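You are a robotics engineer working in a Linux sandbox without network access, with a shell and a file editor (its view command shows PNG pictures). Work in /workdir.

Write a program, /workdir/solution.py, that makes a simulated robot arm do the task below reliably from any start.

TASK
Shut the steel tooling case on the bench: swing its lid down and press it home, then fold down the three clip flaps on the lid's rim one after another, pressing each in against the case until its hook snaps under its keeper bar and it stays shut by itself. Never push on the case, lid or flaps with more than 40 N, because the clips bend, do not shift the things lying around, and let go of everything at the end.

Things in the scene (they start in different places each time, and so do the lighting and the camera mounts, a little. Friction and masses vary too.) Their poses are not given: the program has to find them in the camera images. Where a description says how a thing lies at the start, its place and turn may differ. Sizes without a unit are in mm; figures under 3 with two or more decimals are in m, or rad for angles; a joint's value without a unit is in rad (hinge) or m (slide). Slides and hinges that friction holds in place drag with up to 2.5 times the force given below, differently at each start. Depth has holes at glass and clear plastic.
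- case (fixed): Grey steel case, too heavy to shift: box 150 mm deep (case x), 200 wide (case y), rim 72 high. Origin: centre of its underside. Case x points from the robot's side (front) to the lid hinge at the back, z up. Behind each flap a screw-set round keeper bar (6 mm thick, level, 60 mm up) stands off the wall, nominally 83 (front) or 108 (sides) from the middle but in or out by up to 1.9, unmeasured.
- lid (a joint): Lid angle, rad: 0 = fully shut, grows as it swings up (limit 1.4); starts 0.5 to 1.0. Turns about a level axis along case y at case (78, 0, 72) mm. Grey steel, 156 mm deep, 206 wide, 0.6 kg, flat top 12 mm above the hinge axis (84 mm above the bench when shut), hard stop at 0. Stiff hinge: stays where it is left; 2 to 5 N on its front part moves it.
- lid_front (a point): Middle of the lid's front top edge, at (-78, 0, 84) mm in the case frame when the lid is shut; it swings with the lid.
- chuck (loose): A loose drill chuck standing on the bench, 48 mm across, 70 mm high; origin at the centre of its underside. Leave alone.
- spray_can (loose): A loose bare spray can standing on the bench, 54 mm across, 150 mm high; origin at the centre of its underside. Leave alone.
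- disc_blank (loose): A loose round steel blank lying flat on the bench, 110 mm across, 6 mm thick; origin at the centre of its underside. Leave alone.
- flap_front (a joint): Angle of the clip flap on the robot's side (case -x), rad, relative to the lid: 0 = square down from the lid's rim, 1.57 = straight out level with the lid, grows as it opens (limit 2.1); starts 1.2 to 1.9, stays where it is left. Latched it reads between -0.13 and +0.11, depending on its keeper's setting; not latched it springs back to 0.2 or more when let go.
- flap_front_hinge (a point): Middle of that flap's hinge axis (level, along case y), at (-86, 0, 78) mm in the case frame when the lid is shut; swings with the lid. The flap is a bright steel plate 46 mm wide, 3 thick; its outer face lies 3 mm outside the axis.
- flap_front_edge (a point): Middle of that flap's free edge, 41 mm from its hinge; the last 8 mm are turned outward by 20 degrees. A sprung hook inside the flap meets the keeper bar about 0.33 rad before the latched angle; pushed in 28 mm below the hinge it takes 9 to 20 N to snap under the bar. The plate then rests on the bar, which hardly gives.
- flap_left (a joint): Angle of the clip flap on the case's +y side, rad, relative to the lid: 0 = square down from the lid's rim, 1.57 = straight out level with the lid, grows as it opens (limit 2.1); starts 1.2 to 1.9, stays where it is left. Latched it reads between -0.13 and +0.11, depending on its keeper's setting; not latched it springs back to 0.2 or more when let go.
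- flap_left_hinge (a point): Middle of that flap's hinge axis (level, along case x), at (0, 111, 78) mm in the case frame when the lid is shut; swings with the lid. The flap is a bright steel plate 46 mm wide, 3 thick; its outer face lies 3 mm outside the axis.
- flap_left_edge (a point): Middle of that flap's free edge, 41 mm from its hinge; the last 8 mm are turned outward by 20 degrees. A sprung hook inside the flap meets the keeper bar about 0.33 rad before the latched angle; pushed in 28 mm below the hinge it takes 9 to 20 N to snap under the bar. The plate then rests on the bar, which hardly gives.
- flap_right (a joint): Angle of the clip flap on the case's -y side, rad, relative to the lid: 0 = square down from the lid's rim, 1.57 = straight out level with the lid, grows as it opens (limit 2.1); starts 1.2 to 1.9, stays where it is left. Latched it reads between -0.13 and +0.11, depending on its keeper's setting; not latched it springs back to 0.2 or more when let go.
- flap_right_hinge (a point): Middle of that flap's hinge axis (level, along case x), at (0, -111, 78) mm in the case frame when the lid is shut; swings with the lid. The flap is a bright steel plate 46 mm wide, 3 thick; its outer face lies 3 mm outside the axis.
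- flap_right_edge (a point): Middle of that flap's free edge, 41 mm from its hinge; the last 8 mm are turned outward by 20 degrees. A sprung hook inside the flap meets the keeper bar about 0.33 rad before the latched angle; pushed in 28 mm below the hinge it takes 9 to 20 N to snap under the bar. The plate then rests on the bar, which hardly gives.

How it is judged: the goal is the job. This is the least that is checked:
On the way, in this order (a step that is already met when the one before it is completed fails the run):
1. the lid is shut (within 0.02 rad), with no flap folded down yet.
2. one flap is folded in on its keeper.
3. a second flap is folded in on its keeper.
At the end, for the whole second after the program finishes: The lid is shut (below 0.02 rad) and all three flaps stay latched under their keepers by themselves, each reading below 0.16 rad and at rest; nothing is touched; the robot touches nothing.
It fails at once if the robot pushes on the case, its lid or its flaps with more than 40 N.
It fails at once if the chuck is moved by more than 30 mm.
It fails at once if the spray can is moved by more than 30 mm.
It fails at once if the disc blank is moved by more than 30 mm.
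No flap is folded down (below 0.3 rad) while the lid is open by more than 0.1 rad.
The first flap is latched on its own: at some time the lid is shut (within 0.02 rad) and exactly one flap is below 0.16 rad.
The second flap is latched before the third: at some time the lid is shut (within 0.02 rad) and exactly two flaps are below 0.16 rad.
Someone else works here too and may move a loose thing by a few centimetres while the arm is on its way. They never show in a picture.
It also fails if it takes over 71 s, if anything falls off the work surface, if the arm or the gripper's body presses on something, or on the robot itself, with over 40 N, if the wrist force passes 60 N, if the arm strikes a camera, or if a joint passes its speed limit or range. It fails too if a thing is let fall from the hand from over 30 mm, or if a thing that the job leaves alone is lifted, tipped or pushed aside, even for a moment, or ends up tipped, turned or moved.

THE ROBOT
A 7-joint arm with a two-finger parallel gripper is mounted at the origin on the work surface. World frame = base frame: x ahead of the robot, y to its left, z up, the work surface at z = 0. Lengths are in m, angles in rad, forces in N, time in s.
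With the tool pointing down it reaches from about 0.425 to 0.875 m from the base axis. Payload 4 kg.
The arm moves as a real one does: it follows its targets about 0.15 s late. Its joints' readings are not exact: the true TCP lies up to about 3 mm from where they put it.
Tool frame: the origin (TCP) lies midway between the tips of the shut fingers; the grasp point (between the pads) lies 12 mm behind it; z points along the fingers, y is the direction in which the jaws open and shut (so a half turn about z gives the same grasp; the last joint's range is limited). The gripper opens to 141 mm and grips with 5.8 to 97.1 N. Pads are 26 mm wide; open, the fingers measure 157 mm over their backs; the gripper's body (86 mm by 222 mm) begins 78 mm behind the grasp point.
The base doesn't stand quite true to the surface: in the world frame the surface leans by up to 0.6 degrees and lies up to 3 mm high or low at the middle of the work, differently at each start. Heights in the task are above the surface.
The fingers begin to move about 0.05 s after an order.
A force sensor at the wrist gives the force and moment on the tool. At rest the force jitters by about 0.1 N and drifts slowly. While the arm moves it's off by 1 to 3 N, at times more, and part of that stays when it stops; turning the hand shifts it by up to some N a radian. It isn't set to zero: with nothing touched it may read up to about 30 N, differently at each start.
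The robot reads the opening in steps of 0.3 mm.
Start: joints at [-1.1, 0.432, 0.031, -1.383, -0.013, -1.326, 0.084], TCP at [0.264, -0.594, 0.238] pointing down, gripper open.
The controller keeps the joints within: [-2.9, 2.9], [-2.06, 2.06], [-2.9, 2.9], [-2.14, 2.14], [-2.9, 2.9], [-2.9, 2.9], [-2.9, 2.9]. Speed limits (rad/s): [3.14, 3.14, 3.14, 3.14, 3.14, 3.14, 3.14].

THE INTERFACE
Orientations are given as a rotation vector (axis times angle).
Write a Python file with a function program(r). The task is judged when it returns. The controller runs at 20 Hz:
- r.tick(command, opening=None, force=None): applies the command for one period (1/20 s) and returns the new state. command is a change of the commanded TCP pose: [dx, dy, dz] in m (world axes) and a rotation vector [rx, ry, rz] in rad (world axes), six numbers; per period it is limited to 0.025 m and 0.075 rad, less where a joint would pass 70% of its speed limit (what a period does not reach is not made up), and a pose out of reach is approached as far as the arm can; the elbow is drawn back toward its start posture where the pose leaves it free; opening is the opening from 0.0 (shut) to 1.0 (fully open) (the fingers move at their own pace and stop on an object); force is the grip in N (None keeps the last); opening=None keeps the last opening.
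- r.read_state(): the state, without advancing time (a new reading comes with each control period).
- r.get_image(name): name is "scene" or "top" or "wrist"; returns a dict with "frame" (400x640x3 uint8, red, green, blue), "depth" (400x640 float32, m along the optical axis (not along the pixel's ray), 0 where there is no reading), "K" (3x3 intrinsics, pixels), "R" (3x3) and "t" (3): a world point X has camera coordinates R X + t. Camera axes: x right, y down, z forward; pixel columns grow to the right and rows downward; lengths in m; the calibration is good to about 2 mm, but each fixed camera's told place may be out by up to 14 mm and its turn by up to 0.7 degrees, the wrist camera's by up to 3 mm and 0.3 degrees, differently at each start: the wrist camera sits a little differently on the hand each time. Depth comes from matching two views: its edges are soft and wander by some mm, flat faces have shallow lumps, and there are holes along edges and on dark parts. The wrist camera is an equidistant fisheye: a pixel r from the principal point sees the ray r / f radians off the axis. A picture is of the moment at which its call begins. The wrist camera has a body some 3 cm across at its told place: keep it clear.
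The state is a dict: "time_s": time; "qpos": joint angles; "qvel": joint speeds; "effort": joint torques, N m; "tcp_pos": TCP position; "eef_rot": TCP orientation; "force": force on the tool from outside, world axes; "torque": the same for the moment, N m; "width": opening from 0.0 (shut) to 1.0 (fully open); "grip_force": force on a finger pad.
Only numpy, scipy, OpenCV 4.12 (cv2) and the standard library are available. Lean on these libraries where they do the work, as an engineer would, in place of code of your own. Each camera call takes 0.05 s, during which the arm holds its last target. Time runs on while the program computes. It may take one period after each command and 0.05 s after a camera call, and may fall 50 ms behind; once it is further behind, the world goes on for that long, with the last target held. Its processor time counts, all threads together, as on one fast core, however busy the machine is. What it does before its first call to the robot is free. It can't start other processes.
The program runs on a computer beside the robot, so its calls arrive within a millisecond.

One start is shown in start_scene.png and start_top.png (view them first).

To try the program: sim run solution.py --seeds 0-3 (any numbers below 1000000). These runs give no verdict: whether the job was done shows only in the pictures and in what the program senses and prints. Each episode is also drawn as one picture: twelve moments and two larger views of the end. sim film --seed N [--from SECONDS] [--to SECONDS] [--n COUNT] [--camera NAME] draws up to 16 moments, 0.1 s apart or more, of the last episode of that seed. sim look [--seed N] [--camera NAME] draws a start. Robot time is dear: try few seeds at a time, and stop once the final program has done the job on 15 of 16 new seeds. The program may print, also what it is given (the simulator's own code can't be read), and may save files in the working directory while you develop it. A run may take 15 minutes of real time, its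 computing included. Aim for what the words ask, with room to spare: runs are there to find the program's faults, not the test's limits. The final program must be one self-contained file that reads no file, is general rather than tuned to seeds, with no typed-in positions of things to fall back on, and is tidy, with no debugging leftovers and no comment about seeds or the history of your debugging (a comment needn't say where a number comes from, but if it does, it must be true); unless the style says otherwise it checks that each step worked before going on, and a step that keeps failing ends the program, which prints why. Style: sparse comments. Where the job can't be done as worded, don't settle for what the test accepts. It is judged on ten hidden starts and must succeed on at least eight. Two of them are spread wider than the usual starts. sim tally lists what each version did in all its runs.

View /workdir/start_scene.png

View /workdir/start_top.png

```bash
cd /workdir; ls -la; sim --help; sim run --help; sim film --help; sim look --help; nproc; python3 -c "import matplotlib; print(matplotlib.__version__)"
```

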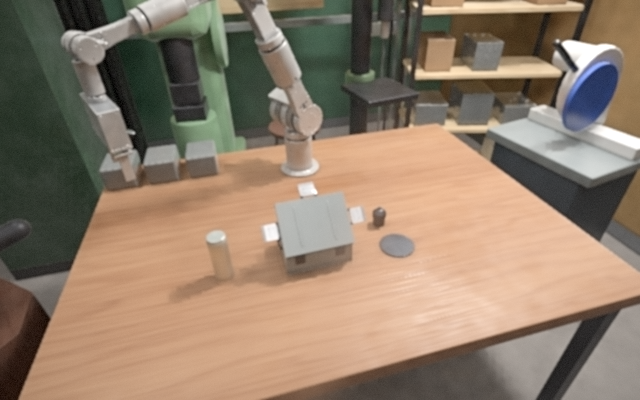

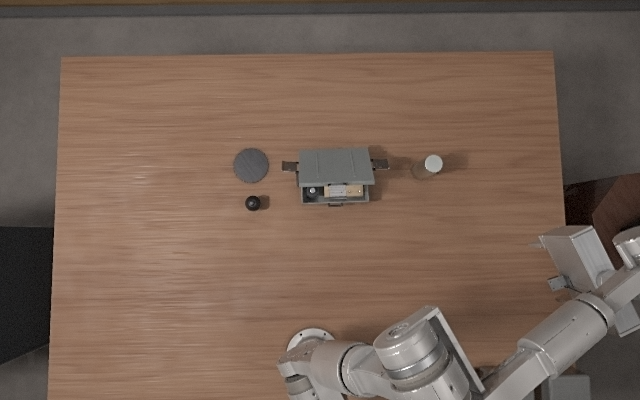

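```text
total 640
drwxr-xr-x  3 agent agent   4096 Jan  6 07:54 .
drwxr-xr-x 23 root  root    4096 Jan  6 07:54 ..
drwxr-xr-x  2 agent agent   4096 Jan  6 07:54 pics
-rw-r--r--  1 agent agent 328128 Jan  1  1970 start_scene.png
-rw-r--r--  1 agent agent 308689 Jan  1  1970 start_top.png
usage: sim [-h] {run,look,film,tally} ...

positional arguments:
  {run,look,film,tally}

options:
  -h, --help            show this help message and exit
usage: sim run [-h] [--seeds SEEDS] [--film] program

positional arguments:
  program

options:
  -h, --help     show this help message and exit
  --seeds SEEDS
  --film
usage: sim film [-h] [--seed SEED] [--from START] [--to STOP] [--n N]
                [--camera CAMERA]

options:
  -h, --help       show this help message and exit
  --seed SEED
  --from START
  --to STOP
  --n N
  --camera CAMERA
usage: sim look [-h] [--seed SEED] [--camera CAMERA]

options:
  -h, --help       show this help message and exit
  --seed SEED
  --camera CAMERA
4
Traceback (most recent call last):
  File "<string>", line 1, in <module>
    import matplotlib; print(matplotlib.__version__)
    ^^^^^^^^^^^^^^^^^
ModuleNotFoundError: No module named 'matplotlib'
```

```bash
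cd /workdir; mkdir -p dev; cat > dev/grab.py <<'E'
import numpy as np, pickle, time, os
def program(r):
    s=r.read_state(); print(s)
    d={n:r.get_image(n) for n in ("scene","top","wrist")}
    for n in d: print(n,d[n]['K'],d[n]['R'],d[n]['t'],-d[n]['R'].T@d[n]['t'], d[n].keys())
    d['s']=s
    k=len([f for f in os.listdir('/workdir/dev') if f.startswith('start')])
    pickle.dump(d,open('/workdir/dev/start%d.pkl'%k,'wb'))
E
sim run dev/grab.py --seeds 0-3; ls dev pics; sim tally
```

```text
seed 0: ran (1.45 s)
  peaks (forces smoothed over 0.04 s; joint_speed as a share of its limit): {'wrist_N': 0.83, 'joint_speed': 0.0}
  printed:
    {'time_s': 0.0, 'qpos': array([-1.09697716,  0.4372636 ,  0.03418133, -1.38812816, -0.00996995,
           -1.32460946,  0.08576331]), 'qvel': array([-0.00082462, -0.00913505, -0.00428258,  0.00572078, -0.0002427 ,
            0.00688451,  0.0002654 ]), 'effort': array([-3.54481749e-01, -3.34940124e+01, -1.85462278e+00,  1.47871426e+01,
           -1.15539447e+00, -6.43510565e-02,  1.29388789e-02]), 'tcp_pos': array([ 0.26767707, -0.59044872,  0.2330048 ]), 'eef_rot': array([-2.63024658,  1.70310892,  0.0077388 ]), 'force': array([  6.96131809,  13.62125295, -22.83100977]), 'torque': array([ 0.42506086, -0.01811555,  0.11518475]), 'grip_force': 0.0, 'width': 0.9990748647879304}
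    scene [[369.42647391   0.         321.83046169]
     [  0.         369.42647391 202.1038298 ]
     [  0.           0.           1.        ]] [[ 0.26200207  0.96496228  0.01423796]
     [ 0.57205811 -0.14340678 -0.80757911]
     [-0.77724156  0.21973234 -0.58958736]] [-0.11589589 -0.14048287  1.60227168] [ 1.35608146 -0.26038194  0.83287822] dict_keys(['frame', 'depth', 'K', 'R', 't'])
    top [[415.88935204   0.         315.60297457]
     [  0.         415.88935204 192.28855862]
     [  0.           0.           1.        ]] [[-0.01303542 -0.99990666 -0.00409298]
     [-0.99637167  0.01333342 -0.08405782]
     [ 0.08410454  0.0029824  -0.99645247]] [-0.02018298  0.50532365  1.26161412] [ 0.3971196  -0.03068143  1.29953231] dict_keys(['frame', 'depth', 'K', 'R', 't'])
    wrist [[309.70691629   0.         317.26442435]
     [  0.         309.70691629 201.49037037]
     [  0.           0.           1.        ]] [[-0.91241786 -0.40924254 -0.00376704]
     [-0.39466497  0.87740602  0.27276039]
     [-0.10831993  0.25035817 -0.96207462]] [-0.00439533  0.58881062  0.61353408] [ 0.29483052 -0.67202801  0.4296448 ] dict_keys(['frame', 'depth', 'K', 'R', 't'])
seed 1: ran (1.45 s)
  peaks (forces smoothed over 0.04 s; joint_speed as a share of its limit): {'wrist_N': 0.1, 'joint_speed': 0.0}
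  printed:
    {'time_s': 0.0, 'qpos': array([-1.10324516,  0.43251898,  0.03424475, -1.38820041, -0.01323288,
           -1.32729171,  0.08523002]), 'qvel': array([-0.00235024, -0.00064946,  0.00395019,  0.00308636,  0.00201295,
            0.00167296,  0.00149291]), 'effort': array([ 2.26203721e-02, -4.38316200e+01, -1.78988032e+00,  1.47805052e+01,
           -1.59627657e+00, -1.16817931e-01,  1.39921762e-02]), 'tcp_pos': array([ 0.26255811, -0.59184537,  0.23621106]), 'eef_rot': array([-2.6293077 ,  1.71158829,  0.0073978 ]), 'force': array([  2.09517803, -12.81328072,  -5.88263695]), 'torque': array([ 0.03778796, -0.01408802,  0.01341707]), 'grip_force': 0.0, 'width': 0.9990748647879304}
    scene [[369.42647391   0.         321.83046169]
     [  0.         369.42647391 202.1038298 ]
     [  0.           0.           1.        ]] [[ 0.2854598   0.95834922  0.00891513]
     [ 0.54474478 -0.15459357 -0.8242293 ]
     [-0.78852129  0.2401408  -0.56618599]] [-0.13467283 -0.14644081  1.58580463] [ 1.36865725 -0.2743916   0.77836018] dict_keys(['frame', 'depth', 'K', 'R', 't'])
    top [[415.88935204   0.         315.60297457]
     [  0.         415.88935204 192.28855862]
     [  0.           0.           1.        ]] [[-0.01989991 -0.99977629 -0.00716744]
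     [-0.99606225  0.02044444 -0.08626717]
     [ 0.08639441  0.00542251 -0.99624626]] [0.00784097 0.4922651  1.27463182] [ 0.38036165 -0.00913657  1.31236969] dict_keys(['frame', 'depth', 'K', 'R', 't'])
    wrist [[309.70691629   0.         317.26442435]
     [  0.         309.70691629 201.49037037]
     [  0.           0.           1.        ]] [[-9.14496074e-01 -4.04594326e-01 -6.01330889e-04]
     [-3.89672445e-01  8.80366593e-01  2.70388698e-01]
     [-1.08868341e-01  2.47503725e-01 -9.62751053e-01]] [-0.0072606   0.58814268  0.61516143] [ 0.28951481 -0.67297351  0.43321581] dict_keys(['frame', 'depth', 'K', 'R', 't'])
seed 2: ran (1.45 s)
  peaks (forces smoothed over 0.04 s; joint_speed as a share of its limit): {'wrist_N': 0.22, 'joint_speed': 0.0}
  printed:
    {'time_s': 0.0, 'qpos': array([-1.09724894,  0.43736217,  0.03410495, -1.3834501 , -0.0099481 ,
           -1.32430262,  0.08570097]), 'qvel': array([ 0.00507323,  0.00116031,  0.00209935, -0.00174186,  0.00171839,
            0.00137237,  0.00035177]), 'effort': array([-4.43585579e-01, -3.35131853e+01, -2.08665389e+00,  1.88512300e+01,
           -1.15588182e+00, -7.75238793e-02,  7.95113520e-03]), 'tcp_pos': array([ 0.26857498, -0.59257468,  0.23494425]), 'eef_rot': array([-2.63190332e+00,  1.70481956e+00,  9.94958528e-04]), 'force': array([ -0.51831977,  -5.0242835 , -19.54711324]), 'torque': array([ 0.13494903, -0.28125586,  0.06626789]), 'grip_force': 0.0, 'width': 0.9990748647879304}
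    scene [[369.42647391   0.         321.83046169]
     [  0.         369.42647391 202.1038298 ]
     [  0.           0.           1.        ]] [[ 0.25332217  0.96736557 -0.00563341]
     [ 0.5689807  -0.15370242 -0.80785922]
     [-0.78236107  0.20144335 -0.58934857]] [-0.10217497 -0.16496347  1.59965303] [ 1.37125047 -0.24875421  0.80891037] dict_keys(['frame', 'depth', 'K', 'R', 't'])
    top [[415.88935204   0.         315.60297457]
     [  0.         415.88935204 192.28855862]
     [  0.           0.           1.        ]] [[ 0.0132405  -0.99976639  0.01708382]
     [-0.99537455 -0.01480436 -0.09492283]
     [ 0.09515357 -0.01574797 -0.99533803]] [-0.03366641  0.50952588  1.28223267] [ 0.38560584 -0.00592277  1.32519573] dict_keys(['frame', 'depth', 'K', 'R', 't'])
    wrist [[309.70691629   0.         317.26442435]
     [  0.         309.70691629 201.49037037]
     [  0.           0.           1.        ]] [[-0.91242717 -0.40921832 -0.00412535]
     [-0.39527755  0.8786435   0.26784559]
     [-0.10598261  0.24602025 -0.96345302]] [-0.00416701  0.5925758   0.61330804] [ 0.2954298  -0.67325429  0.43215748] dict_keys(['frame', 'depth', 'K', 'R', 't'])
seed 3: ran (1.45 s)
  peaks (forces smoothed over 0.04 s; joint_speed as a share of its limit): {'wrist_N': 0.45, 'joint_speed': 0.0}
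  printed:
    {'time_s': 0.0, 'qpos': array([-1.09709858,  0.43251064,  0.0341605 , -1.38816686, -0.01327335,
           -1.32349004,  0.08593277]), 'qvel': array([-0.00735068,  0.00223569, -0.00049421, -0.0001984 , -0.00063236,
           -0.00018872,  0.00107261]), 'effort': array([-6.75693947e-01, -4.40313904e+01, -1.97643374e+00,  1.47199351e+01,
           -1.59511556e+00, -9.31295050e-02,  4.83522786e-03]), 'tcp_pos': array([ 0.26680735, -0.5914588 ,  0.23623074]), 'eef_rot': array([-2.63548651e+00,  1.70554586e+00,  2.15427591e-03]), 'force': array([ 6.37693582, -0.12685615,  0.39782966]), 'torque': array([-0.00922673, -0.08821366,  0.04208675]), 'grip_force': 0.0, 'width': 0.9990748647879304}
    scene [[369.42647391   0.         321.83046169]
     [  0.         369.42647391 202.1038298 ]
     [  0.           0.           1.        ]] [[ 0.25781791  0.96619044 -0.00244019]
     [ 0.5794924  -0.15665146 -0.79978052]
     [-0.77312255  0.20478367 -0.60028757]] [-0.0999382  -0.17886459  1.60001383] [ 1.36642331 -0.25911676  0.81717213] dict_keys(['frame', 'depth', 'K', 'R', 't'])
    top [[415.88935204   0.         315.60297457]
     [  0.         415.88935204 192.28855862]
     [  0.           0.           1.        ]] [[ 0.0237494  -0.99969437 -0.00686542]
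     [-0.99729619 -0.0232136  -0.06972402]
     [ 0.06954334  0.00850276 -0.99754269]] [-0.01694467  0.47762816  1.29184319] [ 0.38690008 -0.01683625  1.32185456] dict_keys(['frame', 'depth', 'K', 'R', 't'])
    wrist [[309.70691629   0.         317.26442435]
     [  0.         309.70691629 201.49037037]
     [  0.           0.           1.        ]] [[-9.12187806e-01 -4.09771496e-01 -8.52550035e-04]
     [-3.95133882e-01  8.79048236e-01  2.66727226e-01]
     [-1.08547782e-01  2.43642195e-01 -9.63771685e-01]] [-0.00665251  0.59098972  0.61340275] [ 0.29403523 -0.67168528  0.43354148] dict_keys(['frame', 'depth', 'K', 'R', 't'])
4 run
dev:
grab.py
start0.pkl
start1.pkl
start2.pkl
start3.pkl

pics:
version 1, dev/grab.py: 4 runs, on seeds 0-3; peak wrist force 1 N, highest fall 0 mm, largest shift of a thing to be left alone 0 mm
The program as it stands hasn't run.
```

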